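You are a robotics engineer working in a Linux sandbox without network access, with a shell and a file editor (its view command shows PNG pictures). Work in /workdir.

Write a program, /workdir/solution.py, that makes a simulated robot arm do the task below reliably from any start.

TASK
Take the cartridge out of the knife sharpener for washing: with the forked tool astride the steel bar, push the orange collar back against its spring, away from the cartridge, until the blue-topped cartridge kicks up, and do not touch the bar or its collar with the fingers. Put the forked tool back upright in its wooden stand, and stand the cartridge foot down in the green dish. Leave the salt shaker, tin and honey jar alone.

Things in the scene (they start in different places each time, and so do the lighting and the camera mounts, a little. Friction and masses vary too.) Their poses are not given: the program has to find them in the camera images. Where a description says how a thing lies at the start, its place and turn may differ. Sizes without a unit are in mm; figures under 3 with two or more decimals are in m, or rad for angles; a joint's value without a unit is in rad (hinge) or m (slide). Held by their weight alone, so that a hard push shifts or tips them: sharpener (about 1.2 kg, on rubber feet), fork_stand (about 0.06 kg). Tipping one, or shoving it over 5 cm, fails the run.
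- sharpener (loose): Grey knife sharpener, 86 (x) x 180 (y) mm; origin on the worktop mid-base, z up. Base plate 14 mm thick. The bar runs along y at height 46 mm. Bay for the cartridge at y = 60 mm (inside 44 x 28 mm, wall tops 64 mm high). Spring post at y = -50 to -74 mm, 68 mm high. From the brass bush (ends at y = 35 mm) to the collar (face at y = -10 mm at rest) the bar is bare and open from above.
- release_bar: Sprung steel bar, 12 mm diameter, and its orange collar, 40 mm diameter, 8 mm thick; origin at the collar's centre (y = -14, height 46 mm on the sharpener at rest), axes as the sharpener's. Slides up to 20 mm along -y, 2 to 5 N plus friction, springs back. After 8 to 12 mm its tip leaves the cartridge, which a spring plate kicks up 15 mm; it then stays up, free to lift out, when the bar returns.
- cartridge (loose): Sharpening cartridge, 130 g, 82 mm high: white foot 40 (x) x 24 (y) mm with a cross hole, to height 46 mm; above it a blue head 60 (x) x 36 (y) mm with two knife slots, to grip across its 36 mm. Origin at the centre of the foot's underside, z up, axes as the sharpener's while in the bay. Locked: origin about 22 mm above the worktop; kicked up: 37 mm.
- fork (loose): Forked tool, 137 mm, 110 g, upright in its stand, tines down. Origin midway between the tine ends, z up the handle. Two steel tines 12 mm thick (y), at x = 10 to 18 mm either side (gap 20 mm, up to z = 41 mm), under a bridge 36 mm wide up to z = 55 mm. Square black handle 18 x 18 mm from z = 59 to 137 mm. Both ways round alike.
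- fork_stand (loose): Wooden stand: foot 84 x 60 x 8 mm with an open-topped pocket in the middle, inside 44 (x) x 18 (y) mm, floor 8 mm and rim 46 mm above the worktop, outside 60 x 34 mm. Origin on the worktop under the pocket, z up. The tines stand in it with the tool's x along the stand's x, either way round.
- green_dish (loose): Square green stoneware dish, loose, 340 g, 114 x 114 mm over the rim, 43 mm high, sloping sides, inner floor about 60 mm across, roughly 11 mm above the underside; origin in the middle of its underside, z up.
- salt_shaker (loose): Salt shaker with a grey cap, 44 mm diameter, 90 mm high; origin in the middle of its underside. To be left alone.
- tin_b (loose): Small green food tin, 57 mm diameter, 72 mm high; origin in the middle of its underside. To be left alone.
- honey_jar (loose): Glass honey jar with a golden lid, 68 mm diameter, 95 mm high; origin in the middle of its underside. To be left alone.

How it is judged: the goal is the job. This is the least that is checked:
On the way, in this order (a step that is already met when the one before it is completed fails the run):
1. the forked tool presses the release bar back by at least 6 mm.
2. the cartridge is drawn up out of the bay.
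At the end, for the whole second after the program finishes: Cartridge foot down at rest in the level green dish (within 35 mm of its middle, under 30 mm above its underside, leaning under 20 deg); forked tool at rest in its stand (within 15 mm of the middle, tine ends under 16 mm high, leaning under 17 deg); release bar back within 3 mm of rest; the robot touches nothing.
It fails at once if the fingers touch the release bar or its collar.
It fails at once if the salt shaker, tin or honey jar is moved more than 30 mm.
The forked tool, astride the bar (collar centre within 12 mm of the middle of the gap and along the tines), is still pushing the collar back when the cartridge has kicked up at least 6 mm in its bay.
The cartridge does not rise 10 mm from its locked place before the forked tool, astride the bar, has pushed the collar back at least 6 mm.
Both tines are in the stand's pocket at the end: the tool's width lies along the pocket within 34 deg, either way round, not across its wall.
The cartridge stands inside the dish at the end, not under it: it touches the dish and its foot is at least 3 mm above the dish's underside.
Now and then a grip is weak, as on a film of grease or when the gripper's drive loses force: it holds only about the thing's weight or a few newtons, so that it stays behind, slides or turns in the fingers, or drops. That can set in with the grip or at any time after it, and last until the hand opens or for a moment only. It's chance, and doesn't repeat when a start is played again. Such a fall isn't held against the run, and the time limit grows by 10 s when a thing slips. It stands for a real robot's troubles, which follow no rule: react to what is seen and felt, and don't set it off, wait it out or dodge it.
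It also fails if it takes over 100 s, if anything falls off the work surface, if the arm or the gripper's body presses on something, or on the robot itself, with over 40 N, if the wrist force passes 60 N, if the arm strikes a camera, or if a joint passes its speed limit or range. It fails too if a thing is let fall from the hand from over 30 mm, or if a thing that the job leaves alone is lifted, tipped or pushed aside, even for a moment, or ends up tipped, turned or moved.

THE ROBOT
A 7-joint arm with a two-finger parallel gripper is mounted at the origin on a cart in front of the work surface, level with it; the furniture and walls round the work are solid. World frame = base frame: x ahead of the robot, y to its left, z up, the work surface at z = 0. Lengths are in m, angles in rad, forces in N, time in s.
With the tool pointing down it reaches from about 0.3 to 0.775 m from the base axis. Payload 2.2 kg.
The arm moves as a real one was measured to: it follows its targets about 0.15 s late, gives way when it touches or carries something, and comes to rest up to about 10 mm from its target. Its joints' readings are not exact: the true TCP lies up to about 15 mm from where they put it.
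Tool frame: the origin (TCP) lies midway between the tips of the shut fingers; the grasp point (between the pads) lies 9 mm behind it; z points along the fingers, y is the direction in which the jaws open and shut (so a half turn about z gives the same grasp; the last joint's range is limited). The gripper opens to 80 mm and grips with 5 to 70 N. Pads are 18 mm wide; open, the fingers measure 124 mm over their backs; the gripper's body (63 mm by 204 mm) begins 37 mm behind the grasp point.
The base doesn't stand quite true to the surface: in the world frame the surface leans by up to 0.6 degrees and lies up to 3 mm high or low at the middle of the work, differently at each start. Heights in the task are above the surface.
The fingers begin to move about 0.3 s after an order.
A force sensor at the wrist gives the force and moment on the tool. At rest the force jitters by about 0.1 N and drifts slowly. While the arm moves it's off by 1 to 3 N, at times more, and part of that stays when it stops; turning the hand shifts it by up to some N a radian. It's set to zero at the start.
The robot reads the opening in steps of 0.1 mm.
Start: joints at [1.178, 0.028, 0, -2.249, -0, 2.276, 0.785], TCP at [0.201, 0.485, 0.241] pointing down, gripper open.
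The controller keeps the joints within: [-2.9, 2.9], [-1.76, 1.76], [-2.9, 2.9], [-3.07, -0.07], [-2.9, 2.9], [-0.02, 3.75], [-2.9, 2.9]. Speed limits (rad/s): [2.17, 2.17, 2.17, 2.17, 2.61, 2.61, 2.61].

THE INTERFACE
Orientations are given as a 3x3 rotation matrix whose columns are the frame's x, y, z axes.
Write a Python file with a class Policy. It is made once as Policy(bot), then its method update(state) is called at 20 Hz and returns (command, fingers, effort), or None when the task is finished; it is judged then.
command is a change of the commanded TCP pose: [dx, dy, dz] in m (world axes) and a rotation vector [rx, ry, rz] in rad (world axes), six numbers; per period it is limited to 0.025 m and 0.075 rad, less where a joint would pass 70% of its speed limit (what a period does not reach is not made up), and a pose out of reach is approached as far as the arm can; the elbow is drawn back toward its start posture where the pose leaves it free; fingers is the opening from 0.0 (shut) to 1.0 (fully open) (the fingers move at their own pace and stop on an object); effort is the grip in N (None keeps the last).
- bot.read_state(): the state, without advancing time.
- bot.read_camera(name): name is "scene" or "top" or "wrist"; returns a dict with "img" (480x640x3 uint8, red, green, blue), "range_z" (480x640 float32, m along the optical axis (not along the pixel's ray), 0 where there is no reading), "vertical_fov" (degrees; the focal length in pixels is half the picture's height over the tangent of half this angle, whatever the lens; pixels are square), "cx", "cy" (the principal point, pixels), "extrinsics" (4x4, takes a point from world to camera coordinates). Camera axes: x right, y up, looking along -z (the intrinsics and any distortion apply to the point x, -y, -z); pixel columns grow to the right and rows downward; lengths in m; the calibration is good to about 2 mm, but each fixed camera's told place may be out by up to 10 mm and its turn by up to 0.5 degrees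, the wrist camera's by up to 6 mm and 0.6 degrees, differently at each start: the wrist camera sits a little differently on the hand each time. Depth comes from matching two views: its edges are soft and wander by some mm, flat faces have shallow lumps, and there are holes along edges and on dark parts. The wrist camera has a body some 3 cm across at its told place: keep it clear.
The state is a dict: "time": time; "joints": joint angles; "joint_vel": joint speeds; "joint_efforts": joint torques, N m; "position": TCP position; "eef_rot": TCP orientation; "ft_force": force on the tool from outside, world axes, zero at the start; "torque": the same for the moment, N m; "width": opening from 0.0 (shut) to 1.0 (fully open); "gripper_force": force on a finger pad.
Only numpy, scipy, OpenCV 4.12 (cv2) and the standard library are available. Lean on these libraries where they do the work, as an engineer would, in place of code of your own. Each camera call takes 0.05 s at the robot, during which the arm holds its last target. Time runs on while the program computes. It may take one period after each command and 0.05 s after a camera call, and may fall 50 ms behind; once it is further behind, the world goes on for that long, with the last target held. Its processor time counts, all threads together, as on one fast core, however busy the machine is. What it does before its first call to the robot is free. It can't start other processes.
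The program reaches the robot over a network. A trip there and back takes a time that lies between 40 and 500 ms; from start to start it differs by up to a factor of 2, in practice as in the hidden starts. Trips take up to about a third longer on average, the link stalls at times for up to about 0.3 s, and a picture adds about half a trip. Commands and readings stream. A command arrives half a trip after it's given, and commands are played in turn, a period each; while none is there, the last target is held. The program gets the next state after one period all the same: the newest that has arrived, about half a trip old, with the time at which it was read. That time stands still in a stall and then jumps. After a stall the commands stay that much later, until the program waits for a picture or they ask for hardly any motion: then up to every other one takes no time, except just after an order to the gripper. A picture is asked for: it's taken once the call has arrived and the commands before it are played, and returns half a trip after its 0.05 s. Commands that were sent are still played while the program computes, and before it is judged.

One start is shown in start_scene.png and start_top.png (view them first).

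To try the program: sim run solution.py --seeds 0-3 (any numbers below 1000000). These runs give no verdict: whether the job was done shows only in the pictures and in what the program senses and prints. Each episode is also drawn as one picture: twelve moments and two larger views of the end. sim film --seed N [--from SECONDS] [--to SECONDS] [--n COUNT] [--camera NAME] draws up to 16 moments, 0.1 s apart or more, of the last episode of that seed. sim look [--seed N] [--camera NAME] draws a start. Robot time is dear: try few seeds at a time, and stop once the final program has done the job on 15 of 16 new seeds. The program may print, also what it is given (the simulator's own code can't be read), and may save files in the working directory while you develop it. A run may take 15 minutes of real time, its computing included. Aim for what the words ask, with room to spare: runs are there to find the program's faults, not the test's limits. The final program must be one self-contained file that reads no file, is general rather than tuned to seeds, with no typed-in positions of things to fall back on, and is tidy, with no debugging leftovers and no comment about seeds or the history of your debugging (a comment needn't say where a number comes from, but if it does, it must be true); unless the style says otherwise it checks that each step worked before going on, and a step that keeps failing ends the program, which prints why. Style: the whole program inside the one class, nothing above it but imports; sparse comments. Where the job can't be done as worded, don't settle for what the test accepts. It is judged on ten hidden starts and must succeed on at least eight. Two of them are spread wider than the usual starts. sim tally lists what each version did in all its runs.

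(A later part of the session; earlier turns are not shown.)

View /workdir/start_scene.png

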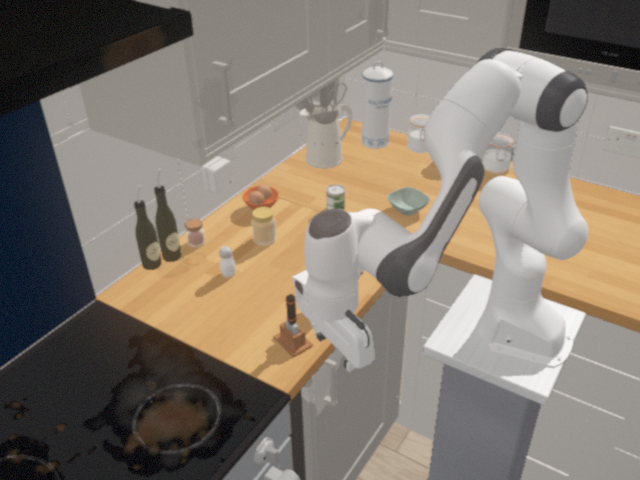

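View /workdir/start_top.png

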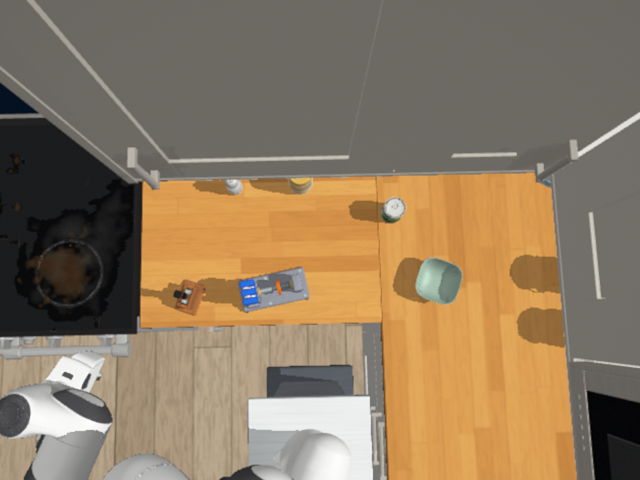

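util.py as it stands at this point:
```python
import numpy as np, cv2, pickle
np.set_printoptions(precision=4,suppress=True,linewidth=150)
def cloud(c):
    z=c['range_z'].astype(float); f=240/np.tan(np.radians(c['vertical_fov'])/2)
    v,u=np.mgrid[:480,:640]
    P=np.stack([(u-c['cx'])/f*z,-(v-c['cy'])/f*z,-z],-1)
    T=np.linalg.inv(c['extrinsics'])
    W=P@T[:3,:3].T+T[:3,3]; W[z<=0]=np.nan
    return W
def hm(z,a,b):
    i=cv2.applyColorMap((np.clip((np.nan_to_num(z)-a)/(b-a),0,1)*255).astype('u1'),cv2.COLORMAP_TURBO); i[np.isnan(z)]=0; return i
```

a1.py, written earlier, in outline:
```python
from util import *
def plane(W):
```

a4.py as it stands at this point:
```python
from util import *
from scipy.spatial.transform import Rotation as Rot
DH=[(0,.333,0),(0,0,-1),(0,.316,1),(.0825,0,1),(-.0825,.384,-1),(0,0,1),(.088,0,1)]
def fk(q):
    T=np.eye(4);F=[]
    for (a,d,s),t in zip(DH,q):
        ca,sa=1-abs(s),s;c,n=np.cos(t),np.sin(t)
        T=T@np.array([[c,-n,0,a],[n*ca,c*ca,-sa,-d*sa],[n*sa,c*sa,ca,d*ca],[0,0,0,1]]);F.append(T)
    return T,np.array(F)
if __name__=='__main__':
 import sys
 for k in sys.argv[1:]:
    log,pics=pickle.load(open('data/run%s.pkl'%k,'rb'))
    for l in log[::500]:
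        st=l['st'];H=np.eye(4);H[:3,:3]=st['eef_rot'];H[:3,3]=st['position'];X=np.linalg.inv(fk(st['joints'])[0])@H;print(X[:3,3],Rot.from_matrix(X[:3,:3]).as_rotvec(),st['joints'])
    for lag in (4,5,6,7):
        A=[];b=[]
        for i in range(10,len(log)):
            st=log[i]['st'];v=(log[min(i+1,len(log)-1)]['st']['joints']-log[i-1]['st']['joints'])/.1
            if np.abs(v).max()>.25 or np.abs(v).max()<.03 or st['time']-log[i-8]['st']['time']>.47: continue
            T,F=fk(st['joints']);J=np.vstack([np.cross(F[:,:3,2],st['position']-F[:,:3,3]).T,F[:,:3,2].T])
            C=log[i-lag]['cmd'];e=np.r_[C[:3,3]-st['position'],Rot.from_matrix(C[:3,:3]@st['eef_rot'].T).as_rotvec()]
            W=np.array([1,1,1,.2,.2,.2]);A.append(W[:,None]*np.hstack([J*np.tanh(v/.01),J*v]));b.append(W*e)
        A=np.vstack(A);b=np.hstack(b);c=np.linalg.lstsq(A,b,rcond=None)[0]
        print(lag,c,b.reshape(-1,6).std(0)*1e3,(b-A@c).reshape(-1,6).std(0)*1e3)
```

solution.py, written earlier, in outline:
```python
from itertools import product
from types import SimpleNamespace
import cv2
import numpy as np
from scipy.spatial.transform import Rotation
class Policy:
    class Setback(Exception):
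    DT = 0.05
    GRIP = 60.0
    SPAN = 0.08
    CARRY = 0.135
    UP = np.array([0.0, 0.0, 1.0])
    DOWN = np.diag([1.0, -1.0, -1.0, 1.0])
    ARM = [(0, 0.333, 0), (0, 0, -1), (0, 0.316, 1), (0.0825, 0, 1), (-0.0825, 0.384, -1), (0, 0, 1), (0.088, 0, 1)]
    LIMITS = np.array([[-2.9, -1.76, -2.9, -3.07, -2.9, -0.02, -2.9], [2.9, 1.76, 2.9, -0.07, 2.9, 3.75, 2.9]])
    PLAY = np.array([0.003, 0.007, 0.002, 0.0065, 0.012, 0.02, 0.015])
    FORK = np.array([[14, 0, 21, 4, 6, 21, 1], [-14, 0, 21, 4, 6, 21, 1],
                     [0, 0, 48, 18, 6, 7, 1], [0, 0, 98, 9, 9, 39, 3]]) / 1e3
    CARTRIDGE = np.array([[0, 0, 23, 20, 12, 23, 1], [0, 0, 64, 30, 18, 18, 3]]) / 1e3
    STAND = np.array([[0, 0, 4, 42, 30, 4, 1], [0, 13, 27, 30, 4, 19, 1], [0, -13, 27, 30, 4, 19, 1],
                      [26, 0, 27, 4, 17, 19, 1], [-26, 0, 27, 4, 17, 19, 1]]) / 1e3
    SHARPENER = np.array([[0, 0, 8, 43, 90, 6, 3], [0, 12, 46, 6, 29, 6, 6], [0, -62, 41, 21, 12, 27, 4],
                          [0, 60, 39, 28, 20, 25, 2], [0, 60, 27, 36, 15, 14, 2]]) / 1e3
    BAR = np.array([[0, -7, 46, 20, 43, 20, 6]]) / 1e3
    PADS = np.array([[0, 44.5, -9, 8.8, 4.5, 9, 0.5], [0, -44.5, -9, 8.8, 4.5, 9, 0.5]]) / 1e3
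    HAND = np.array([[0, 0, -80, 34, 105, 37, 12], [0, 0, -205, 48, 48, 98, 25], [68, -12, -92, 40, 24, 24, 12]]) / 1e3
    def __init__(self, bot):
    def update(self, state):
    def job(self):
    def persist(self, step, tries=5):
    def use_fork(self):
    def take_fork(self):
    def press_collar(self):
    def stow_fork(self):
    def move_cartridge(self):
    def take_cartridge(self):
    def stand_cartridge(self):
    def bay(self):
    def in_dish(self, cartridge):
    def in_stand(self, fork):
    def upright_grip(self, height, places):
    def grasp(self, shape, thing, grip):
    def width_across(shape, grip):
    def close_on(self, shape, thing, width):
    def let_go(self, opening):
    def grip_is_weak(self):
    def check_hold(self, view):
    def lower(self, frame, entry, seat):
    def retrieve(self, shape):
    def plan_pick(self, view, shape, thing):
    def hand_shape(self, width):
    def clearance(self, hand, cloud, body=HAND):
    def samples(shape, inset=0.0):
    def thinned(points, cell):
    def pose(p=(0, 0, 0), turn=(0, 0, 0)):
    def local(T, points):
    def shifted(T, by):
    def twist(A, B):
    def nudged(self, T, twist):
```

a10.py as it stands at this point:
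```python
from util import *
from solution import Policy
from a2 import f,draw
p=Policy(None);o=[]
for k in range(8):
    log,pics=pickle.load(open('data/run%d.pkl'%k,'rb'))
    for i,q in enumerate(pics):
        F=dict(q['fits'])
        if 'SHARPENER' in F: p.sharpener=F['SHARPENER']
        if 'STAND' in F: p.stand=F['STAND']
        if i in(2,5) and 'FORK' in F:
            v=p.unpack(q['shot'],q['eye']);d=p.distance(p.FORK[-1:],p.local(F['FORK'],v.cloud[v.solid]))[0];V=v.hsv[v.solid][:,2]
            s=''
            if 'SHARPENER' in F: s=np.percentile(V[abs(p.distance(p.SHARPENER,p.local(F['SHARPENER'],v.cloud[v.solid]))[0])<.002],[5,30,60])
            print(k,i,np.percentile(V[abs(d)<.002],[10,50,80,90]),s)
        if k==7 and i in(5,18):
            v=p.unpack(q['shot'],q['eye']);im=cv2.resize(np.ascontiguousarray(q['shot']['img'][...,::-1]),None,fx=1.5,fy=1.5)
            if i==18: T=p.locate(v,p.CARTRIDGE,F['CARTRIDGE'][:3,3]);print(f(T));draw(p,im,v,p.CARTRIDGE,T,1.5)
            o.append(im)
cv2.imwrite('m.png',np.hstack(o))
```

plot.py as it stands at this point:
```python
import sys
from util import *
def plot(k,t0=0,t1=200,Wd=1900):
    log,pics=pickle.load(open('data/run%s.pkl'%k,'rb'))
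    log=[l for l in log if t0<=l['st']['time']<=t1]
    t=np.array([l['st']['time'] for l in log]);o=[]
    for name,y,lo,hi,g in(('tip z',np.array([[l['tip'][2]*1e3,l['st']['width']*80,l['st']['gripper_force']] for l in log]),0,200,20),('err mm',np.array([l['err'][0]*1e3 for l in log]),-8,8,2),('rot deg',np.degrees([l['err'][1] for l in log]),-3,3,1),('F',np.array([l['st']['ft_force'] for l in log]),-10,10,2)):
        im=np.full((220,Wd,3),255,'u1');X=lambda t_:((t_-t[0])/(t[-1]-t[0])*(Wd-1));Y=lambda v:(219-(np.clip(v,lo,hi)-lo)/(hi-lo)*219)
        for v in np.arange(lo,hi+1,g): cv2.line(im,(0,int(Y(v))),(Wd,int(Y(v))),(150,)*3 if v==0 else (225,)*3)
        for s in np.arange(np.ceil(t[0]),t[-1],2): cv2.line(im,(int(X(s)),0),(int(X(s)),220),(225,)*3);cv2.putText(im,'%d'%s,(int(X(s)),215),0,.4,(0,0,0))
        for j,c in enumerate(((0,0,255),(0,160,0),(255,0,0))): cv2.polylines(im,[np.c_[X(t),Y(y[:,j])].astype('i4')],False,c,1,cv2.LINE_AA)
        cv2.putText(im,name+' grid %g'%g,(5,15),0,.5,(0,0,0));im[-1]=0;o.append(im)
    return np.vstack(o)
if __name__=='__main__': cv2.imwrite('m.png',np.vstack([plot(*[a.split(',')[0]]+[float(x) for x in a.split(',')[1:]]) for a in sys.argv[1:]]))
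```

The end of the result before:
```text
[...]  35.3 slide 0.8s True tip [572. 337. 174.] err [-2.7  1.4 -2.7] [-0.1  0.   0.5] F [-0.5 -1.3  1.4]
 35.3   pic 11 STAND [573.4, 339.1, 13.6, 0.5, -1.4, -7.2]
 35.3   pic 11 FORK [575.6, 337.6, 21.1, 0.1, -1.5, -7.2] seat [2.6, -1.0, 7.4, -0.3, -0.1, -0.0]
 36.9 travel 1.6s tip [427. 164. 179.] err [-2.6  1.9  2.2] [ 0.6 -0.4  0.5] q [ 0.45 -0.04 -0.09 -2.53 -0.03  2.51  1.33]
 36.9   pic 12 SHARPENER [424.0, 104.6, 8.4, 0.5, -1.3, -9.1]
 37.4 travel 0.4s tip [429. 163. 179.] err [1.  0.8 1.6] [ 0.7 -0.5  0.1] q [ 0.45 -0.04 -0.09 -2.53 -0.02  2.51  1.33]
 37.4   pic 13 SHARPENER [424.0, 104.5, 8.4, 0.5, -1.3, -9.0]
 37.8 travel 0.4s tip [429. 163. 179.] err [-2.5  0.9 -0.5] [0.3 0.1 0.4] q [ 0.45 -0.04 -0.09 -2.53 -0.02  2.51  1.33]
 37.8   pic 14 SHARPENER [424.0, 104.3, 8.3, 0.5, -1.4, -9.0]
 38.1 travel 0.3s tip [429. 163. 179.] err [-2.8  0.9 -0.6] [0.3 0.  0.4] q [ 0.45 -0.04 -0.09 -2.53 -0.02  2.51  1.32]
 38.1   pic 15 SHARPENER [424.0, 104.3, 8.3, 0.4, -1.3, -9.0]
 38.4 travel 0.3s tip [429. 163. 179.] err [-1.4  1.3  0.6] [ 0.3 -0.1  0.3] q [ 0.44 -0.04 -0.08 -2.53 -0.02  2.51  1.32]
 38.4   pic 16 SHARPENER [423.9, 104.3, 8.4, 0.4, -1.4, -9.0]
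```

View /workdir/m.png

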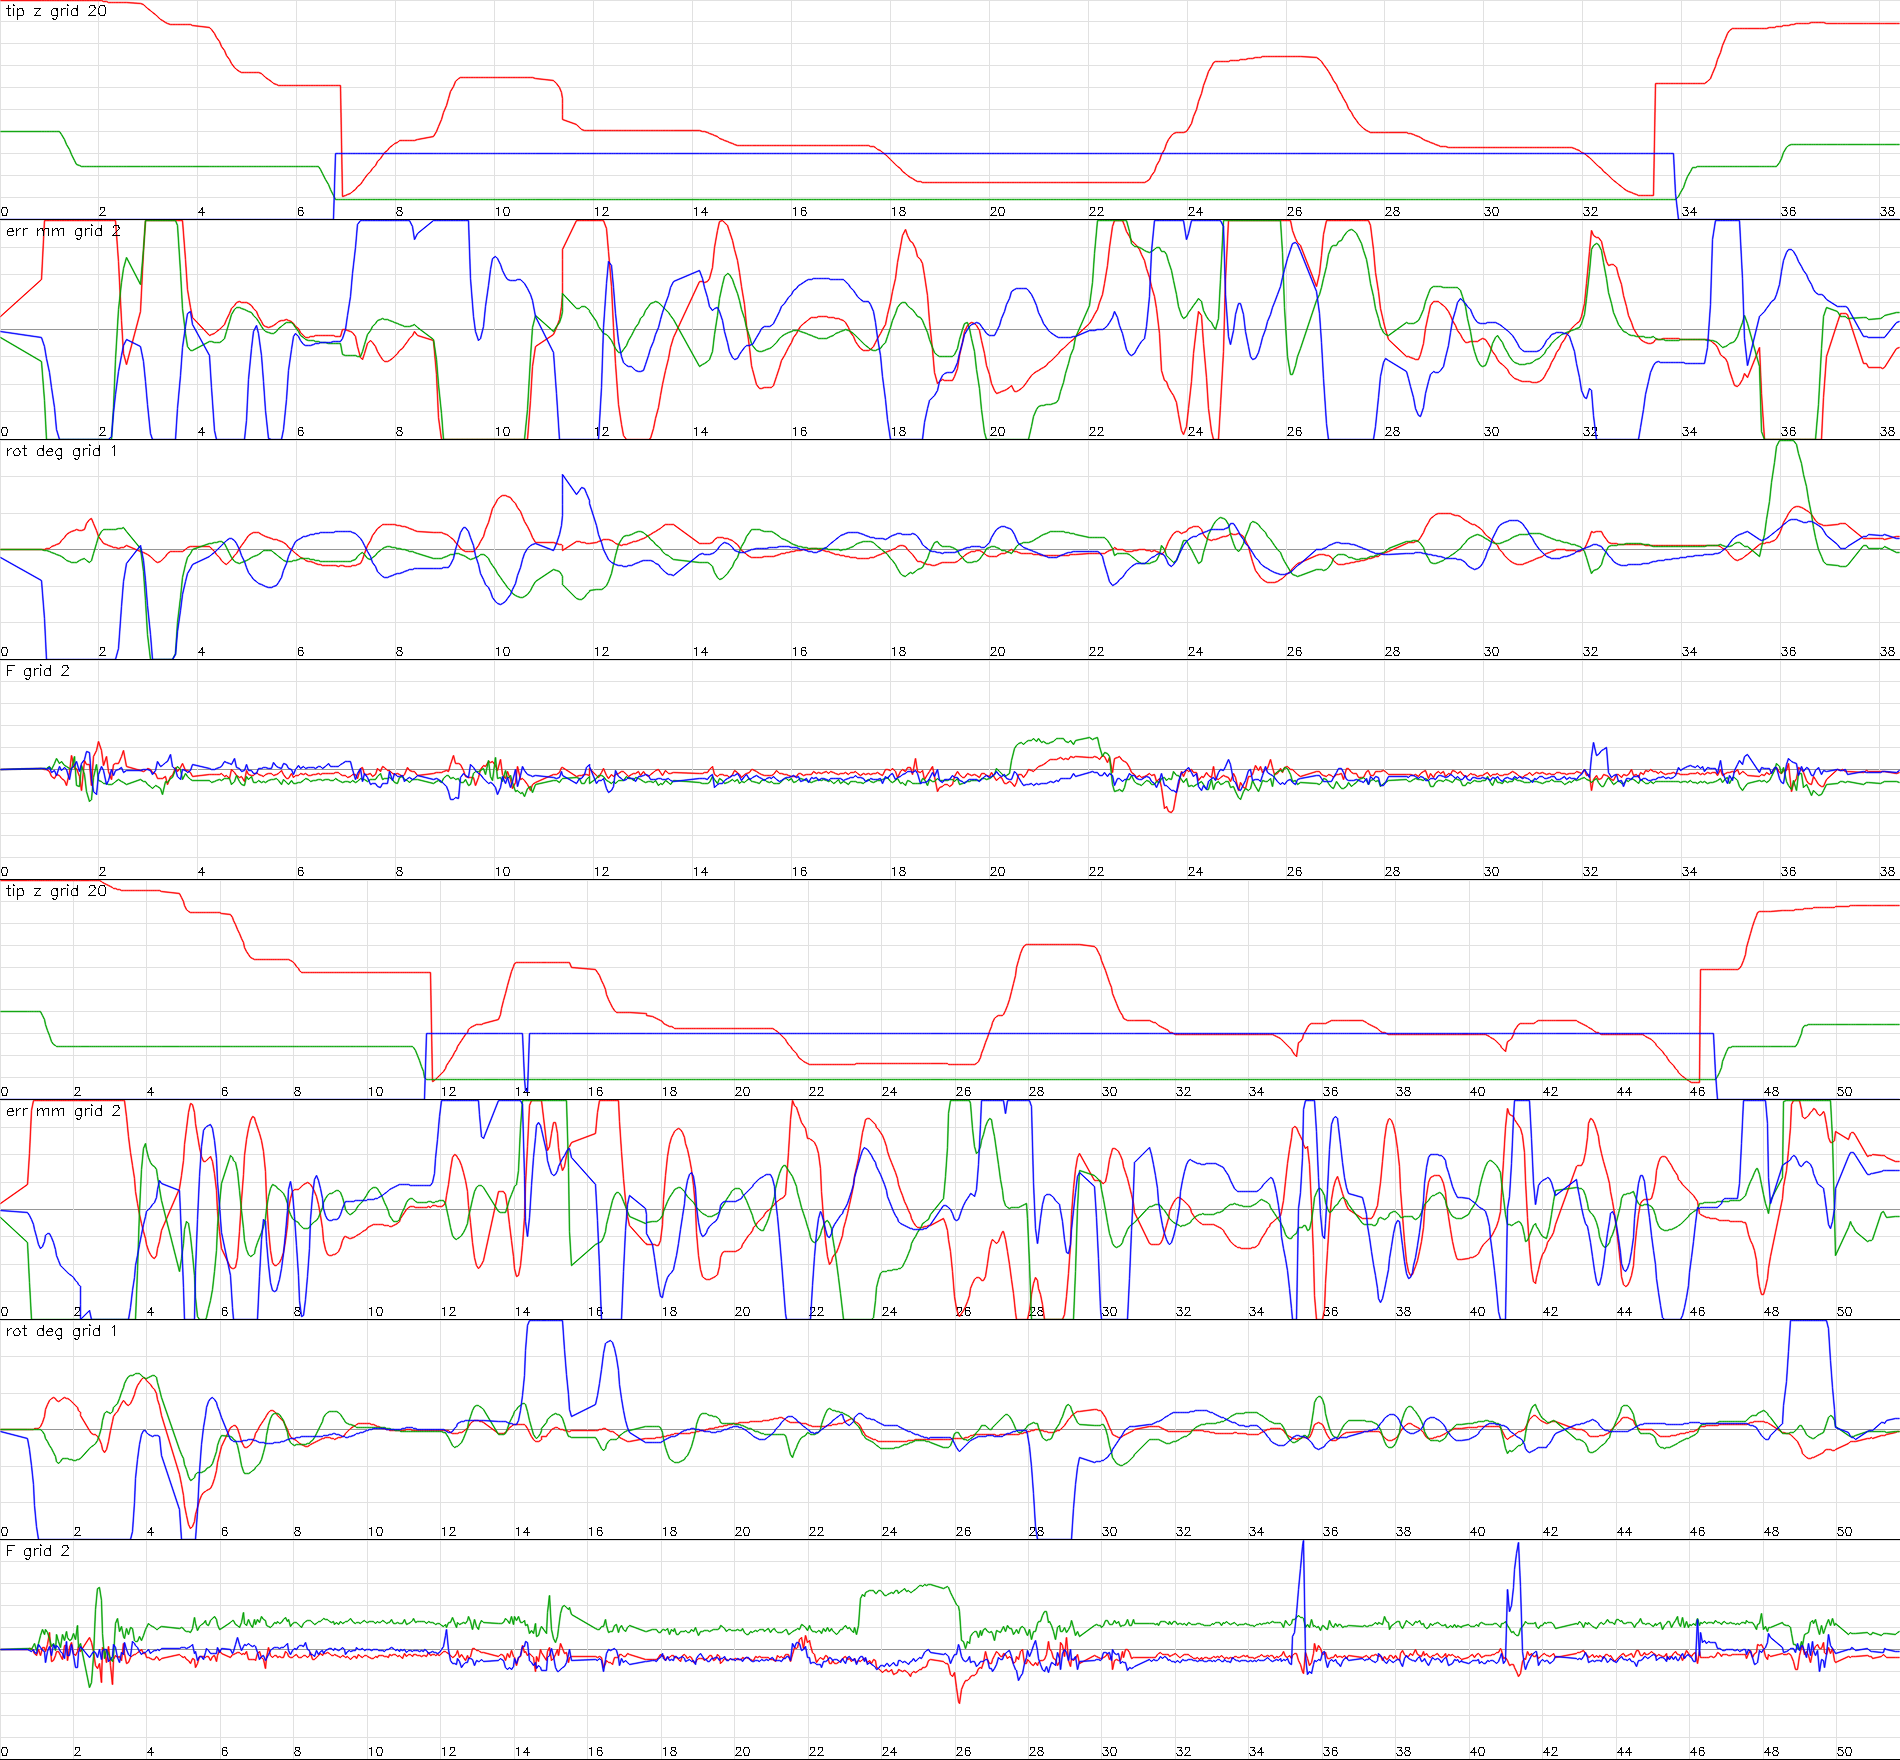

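```bash
cd /workdir; cat > a11.py <<'E'
from util import *
from solution import Policy
from a1 import scat
p=Policy(None);o=[]
for k,ii in((0,(5,11)),(7,(5,13)),(8,(6,12)),(9,(6,-1))):
    log,pics=pickle.load(open('data/run%d.pkl'%k,'rb'))
    for i in ii:
        q=pics[i];S=dict(q['fits'])['SHARPENER'];v=p.unpack(q['shot'],q['eye'])
        orange = v.solid & (cv2.inRange(v.hsv, (3, 200, 60), (15, 255, 255)) > 0)
        x, y, z = p.local(S, v.cloud[orange]).T
        c = y[(abs(x) < 0.02) & (abs(z - 0.063) < 0.005) & (abs(y + 0.02) < 0.025)]
        print(k,i,len(c),np.percentile(c,[10,50,90])*1e3)
        o.append(q['shot']['img'][100:400,120:600,::-1])
cv2.imwrite('m.png',np.vstack([np.hstack(o[:4]),np.hstack(o[4:])]))
E
python3 a11.py
cat > a12.py <<'E'
from util import *
from solution import Policy
import sys
p=Policy(None)
def series(k):
    log,pics=pickle.load(open('data/run%s.pkl'%k,'rb'))
    t=np.array([l['st']['time'] for l in log]);Q=np.array([l['st']['joints'] for l in log]);C=[]
    for i,l in enumerate(log):
        q=Q[min(i+5,len(log)-1)].copy()
        for _ in range(3):
            a=p.kinematics(q);q=q+a.inverse@p.twist(a.hand,l['cmd'])
        C.append(q)
    return t,Q,np.array(C),np.array([l['st']['joint_efforts'] for l in log])
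if __name__=='__main__':
    t,Q,C,E=series(sys.argv[1]);t0,t1=float(sys.argv[2]),float(sys.argv[3]);m=(t>t0)&(t<t1);o=[]
    for j in(1,3,5):
        im=np.full((450,1800,3),255,'u1');X=(t[m]-t0)/(t1-t0)*1800;lo,hi=min(C[m,j].min(),Q[m,j].min()),max(C[m,j].max(),Q[m,j].max())
        for g in np.arange(lo,hi,.01): y=int(440-(g-lo)/(hi-lo)*430);cv2.line(im,(0,y),(1800,y),(225,)*3)
        for s in np.arange(t0,t1,.5): x=int((s-t0)/(t1-t0)*1800);cv2.line(im,(x,0),(x,450),(225,)*3);cv2.putText(im,str(s),(x,445),0,.4,(0,0,0))
        for Y,c in((C,(0,0,255)),(Q,(255,0,0))): cv2.polylines(im,[np.c_[X,440-(Y[m,j]-lo)/(hi-lo)*430].astype('i4')],False,c,1,cv2.LINE_AA)
        o.append(im)
    cv2.imwrite('m2.png',np.vstack(o))
E
python3 a12.py 9 31 45
```

View /workdir/m.png

View /workdir/m2.png

```text
0 5 343 [-16.9448 -14.2414 -11.5376]
0 11 513 [-24.6003 -21.4633 -19.0306]
7 5 302 [-16.4137 -13.9004 -11.465 ]
7 13 635 [-23.8936 -20.2885 -18.485 ]
8 6 292 [-16.6018 -13.931  -11.423 ]
8 12 584 [-23.7884 -20.3325 -18.4522]
9 6 398 [-16.7553 -13.9316 -11.411 ]
9 -1 658 [-23.9331 -20.2389 -18.1214]
```

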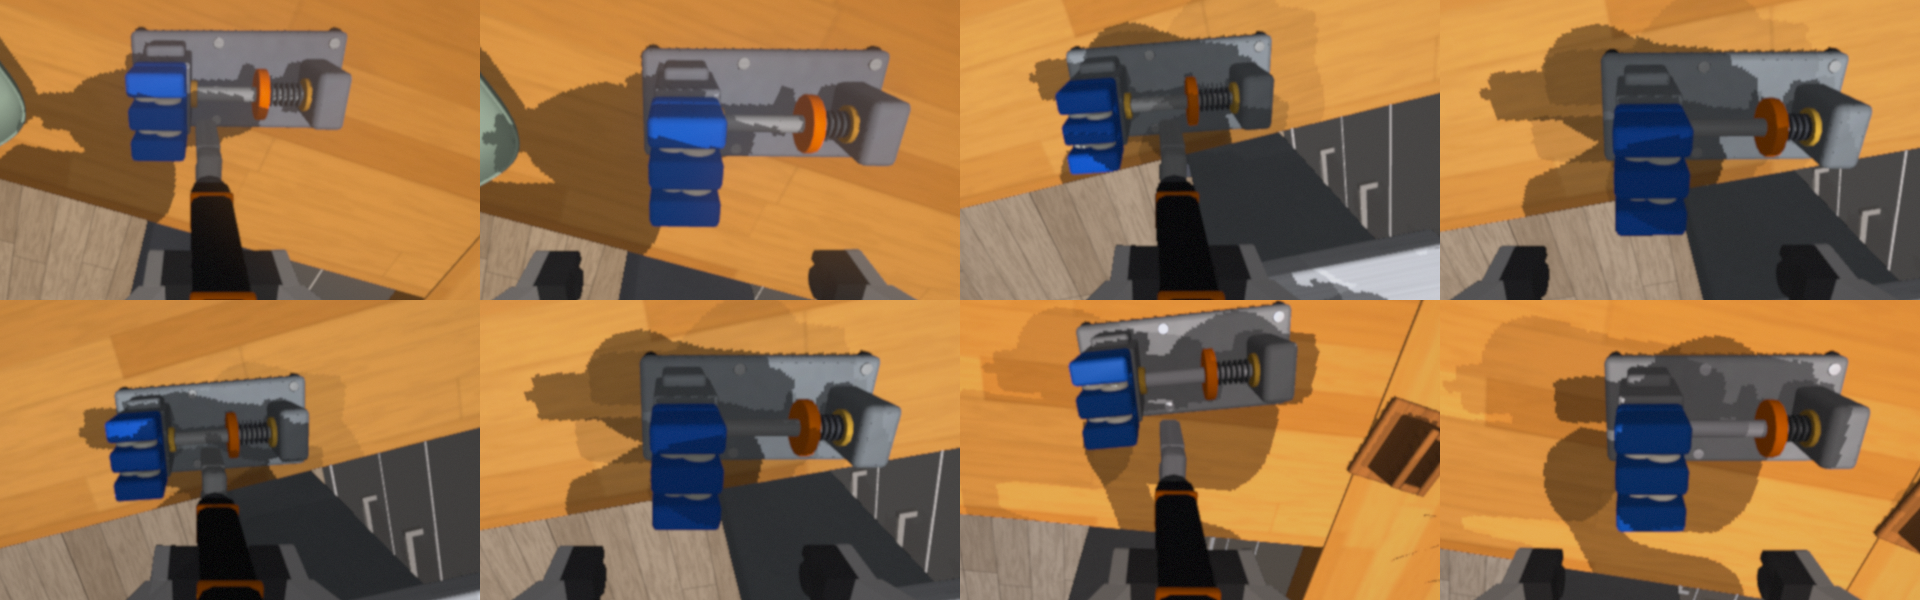

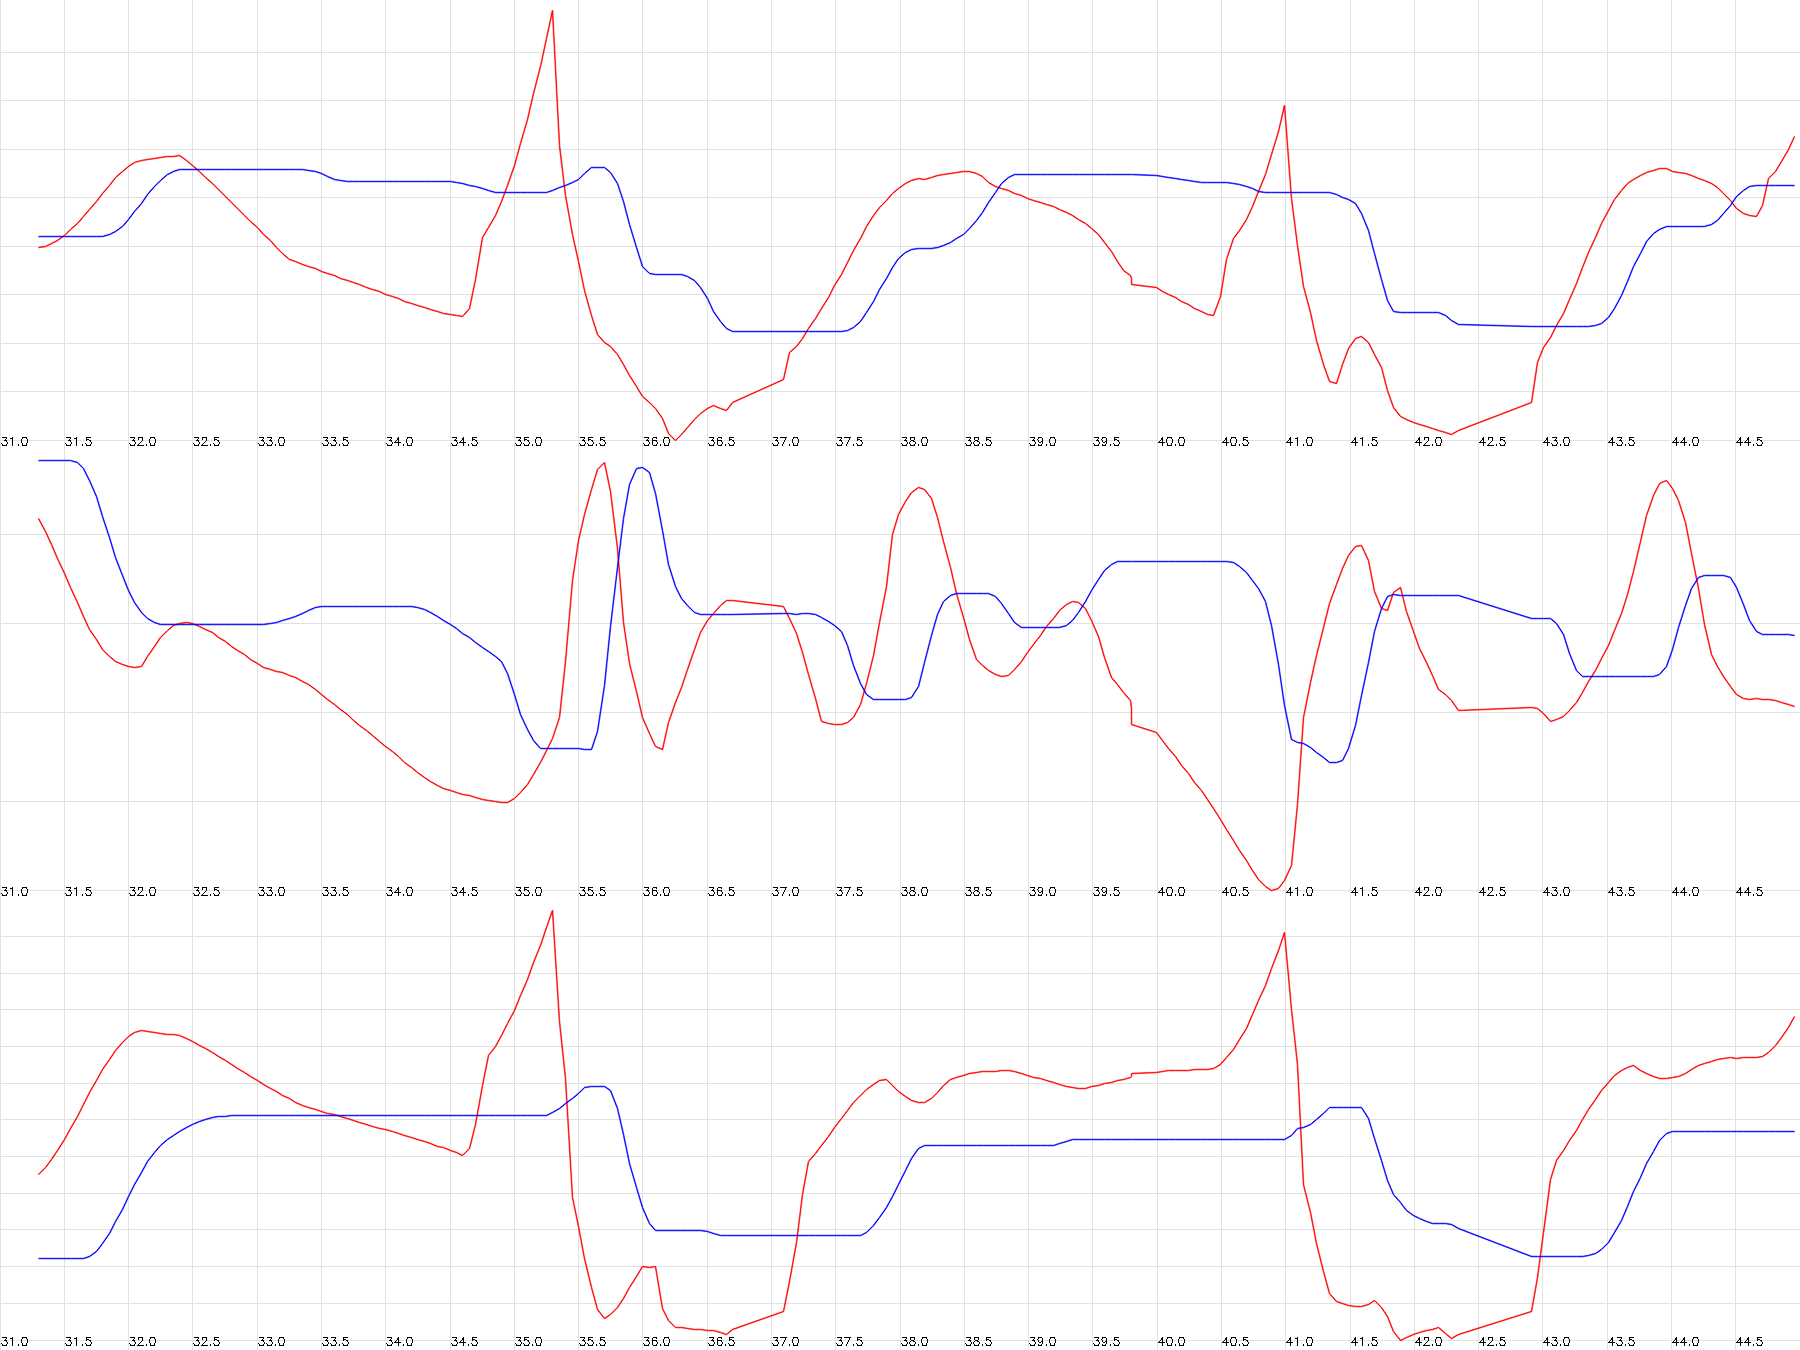

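```bash
cd /workdir; sed -i 's/for k,ii in.*:$/for k,ii in((0,(13,)),(1,(13,)),(2,(13,)),(3,(13,)),(4,(13,)),(5,(15,)),(6,(15,)),(7,(15,))):/; s/S=dict(q\[.fits.\])/S=dict(pics[i-1]["fits"])/' a11.py; python3 a11.py
cat > a13.py <<'E'
from a4 import fk
from a12 import *
rows=[];ys=[];meta=[]
for k in range(10):
    t,Q,C,E=series(k);V=np.gradient(Q,axis=0)/.05
    log,pics=pickle.load(open('data/run%d.pkl'%k,'rb'))
    for i in range(12,len(t)-3):
        if abs(t[i+2]-t[i-10]-.6)>.02 or abs(V[i-2:i+3]).max()>.15 or log[i]['held'] and 0: continue
        T,F=fk(Q[i]);a=p.kinematics(Q[i]);J=a.J;z=F[:,:3,2];o=F[:,:3,3]
        G=np.zeros((7,29))
        for l in range(7):
            for j in range(l+1):
                G[j,4*l]=np.cross(z[j],o[l]-o[j])[2];G[j,4*l+1:4*l+4]=np.cross(z[j],F[l,:3,:3].T)[:,2]
        G[:,28]=J[2]*log[i]['held']*0
        meta.append((k,i,G,J,np.array([C[i-d]-Q[i] for d in range(2,7)]),V[i],E[i],F))
pickle.dump(meta,open('data/meta.pkl','wb'))
for off in(0,.05,.1034,.1122,.16):
  for d in range(5):
    A=[];b=[]
    for k,i,G,J,e,v,tau,F in meta[::2]:
        J=J.copy();J[:3]-=np.cross(J[3:].T,F[6,:3,2]*off).T
        X=np.hstack([G,np.diag(e[d]),np.c_[J[:3].T@J[:3]@e[d],J[3:].T@J[3:]@e[d]],-np.diag(v),-np.c_[J[:3].T@J[:3]@v,J[3:].T@J[3:]@v]])
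        A.append(X[[1,3,5,6,4]]);b.append(tau[[1,3,5,6,4]])
    A=np.vstack(A);b=np.hstack(b);c=np.linalg.lstsq(A,b,rcond=1e-7)[0]
    print(off,d+2,c[29:38].round(0),c[38:].round(1),(A@c-b).reshape(-1,5).std(0).round(3))
E
python3 a13.py
```

```text
0 13 690 [-16.0968 -13.0098 -10.4984]
1 13 854 [-16.4674 -12.3553 -10.5464]
2 13 839 [-15.5104 -11.8997 -10.287 ]
3 13 881 [-16.7337 -12.9149 -11.1708]
4 13 565 [-15.4122 -10.7961  -9.9688]
5 15 754 [-16.3742 -12.9223 -10.6065]
6 15 868 [-15.7311 -11.9343 -10.0198]
7 15 867 [-15.7492 -12.0427  -9.9501]
0 2 [  0.  62.   0.  28.  35.  17.  11. 153.   9.] [ 0.  12.7  0.  -0.5 -8.4  1.8  1.2 -1.7  1.5] [0.59  0.432 0.174 0.103 0.306]
0 3 [  0.  65.   0.  26.  36.  20.  13. 265.   7.] [  0.   12.9   0.    1.8 -10.3   2.4   0.7   3.6   2.3] [0.465 0.375 0.137 0.104 0.309]
0 4 [  0.  65.   0.  23.  36.  23.  14. 390.   4.] [  0.   12.    0.    3.8 -12.4   2.5   0.    2.1   2.9] [0.351 0.328 0.135 0.114 0.317]
0 5 [  0.  67.   0.  23.  35.  24.  14. 421.   4.] [  0.   10.4   0.    5.1 -14.5   1.5  -0.7 -17.2   3. ] [0.395 0.344 0.145 0.118 0.324]
0 6 [  0.  69.   0.  25.  34.  24.  14. 403.   4.] [  0.    7.5   0.    5.  -16.7   0.   -1.5 -39.2   3. ] [0.49  0.378 0.155 0.118 0.331]
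0.05 2 [  0.  59.   0.  28.  35.  17.  11. 173.  11.] [ 0.  11.9  0.  -0.5 -8.4  1.7  1.2  2.5  1.5] [0.591 0.423 0.175 0.099 0.305]
0.05 3 [  0.  58.   0.  27.  35.  21.  11. 308.  10.] [  0.   11.6   0.    2.1 -10.3   2.2   0.7  10.9   2.3] [0.467 0.357 0.128 0.093 0.306]
0.05 4 [  0.  54.   0.  24.  35.  23.  12. 473.   9.] [  0.   10.3   0.    4.1 -12.4   2.3   0.   12.7   2.9] [0.347 0.293 0.105 0.095 0.311]
0.05 5 [  0.  55.   0.  23.  34.  24.  12. 523.   9.] [  0.    9.    0.    5.3 -14.5   1.4  -0.6  -9.1   2.8] [0.389 0.307 0.112 0.097 0.317]
0.05 6 [  0.  57.   0.  25.  34.  25.  12. 506.   8.] [  0.    6.8   0.    5.  -16.5  -0.1  -1.2 -35.9   2.4] [0.486 0.348 0.128 0.099 0.325]
0.1034 2 [  0.  55.   0.  30.  34.  17.  10. 189.  12.] [ 0.  11.   0.  -0.4 -8.3  1.5  1.3  6.3  1.4] [0.59  0.418 0.181 0.098 0.305]
0.1034 3 [  0.  51.   0.  29.  34.  20.  10. 340.  13.] [  0.   10.1   0.    2.4 -10.2   1.9   0.7  17.4   2.3] [0.467 0.348 0.132 0.089 0.305]
0.1034 4 [  0.  42.   0.  27.  33.  23.  10. 536.  14.] [  0.    8.2   0.    4.5 -12.3   1.9   0.1  22.6   3. ] [0.347 0.275 0.084 0.085 0.308]
0.1034 5 [  0.  41.   0.  26.  33.  24.  10. 605.  14.] [  0.    7.2   0.    5.4 -14.2   0.9  -0.4  -0.5   2.5] [0.39  0.288 0.079 0.085 0.314]
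0.1034 6 [  0.  43.   0.  27.  32.  24.  10. 590.  13.] [  0.    5.7   0.    4.7 -16.2  -0.5  -0.8 -31.3   1.7] [0.487 0.331 0.102 0.088 0.322]
0.1122 2 [  0.  55.   0.  30.  34.  17.  10. 191.  12.] [ 0.  10.9  0.  -0.3 -8.3  1.5  1.3  6.9  1.3] [0.59  0.418 0.183 0.098 0.306]
0.1122 3 [  0.  50.   0.  30.  34.  20.  10. 343.  14.] [  0.    9.9   0.    2.4 -10.2   1.8   0.8  18.2   2.3] [0.467 0.348 0.135 0.089 0.305]
0.1122 4 [  0.  41.   0.  27.  33.  23.  10. 543.  15.] [  0.    7.8   0.    4.6 -12.3   1.8   0.1  23.9   3. ] [0.347 0.275 0.087 0.085 0.308]
0.1122 5 [  0.  39.   0.  27.  32.  24.  10. 613.  15.] [  0.    6.9   0.    5.4 -14.2   0.8  -0.3   0.7   2.5] [0.39  0.288 0.082 0.085 0.314]
0.1122 6 [  0.  41.   0.  28.  32.  24.  10. 599.  14.] [  0.    5.5   0.    4.6 -16.1  -0.5  -0.8 -30.5   1.6] [0.488 0.331 0.104 0.088 0.322]
0.16 2 [  0.  52.   0.  32.  34.  17.  10. 195.  13.] [ 0.  10.2  0.  -0.3 -8.2  1.2  1.3  8.9  1.2] [0.588 0.418 0.197 0.098 0.307]
0.16 3 [  0.  46.   0.  33.  33.  20.   9. 348.  15.] [  0.    8.9   0.    2.6 -10.    1.4   0.8  20.9   2.1] [0.466 0.352 0.165 0.09  0.307]
0.16 4 [  0.  34.   0.  32.  31.  22.   9. 548.  17.] [  0.    6.4   0.    4.7 -12.    1.1   0.3  27.7   2.6] [0.35  0.287 0.143 0.088 0.31 ]
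0.16 5 [  0.  31.   0.  32.  30.  22.   9. 618.  18.] [  0.    5.5   0.    5.  -13.8   0.1  -0.1   4.6   1.9] [0.395 0.3   0.144 0.09  0.316]
0.16 6 [  0.  33.   0.  33.  29.  23.   9. 604.  17.] [  0.    4.5   0.    3.8 -15.7  -1.1  -0.5 -26.9   0.8] [0.493 0.339 0.156 0.093 0.324]
```

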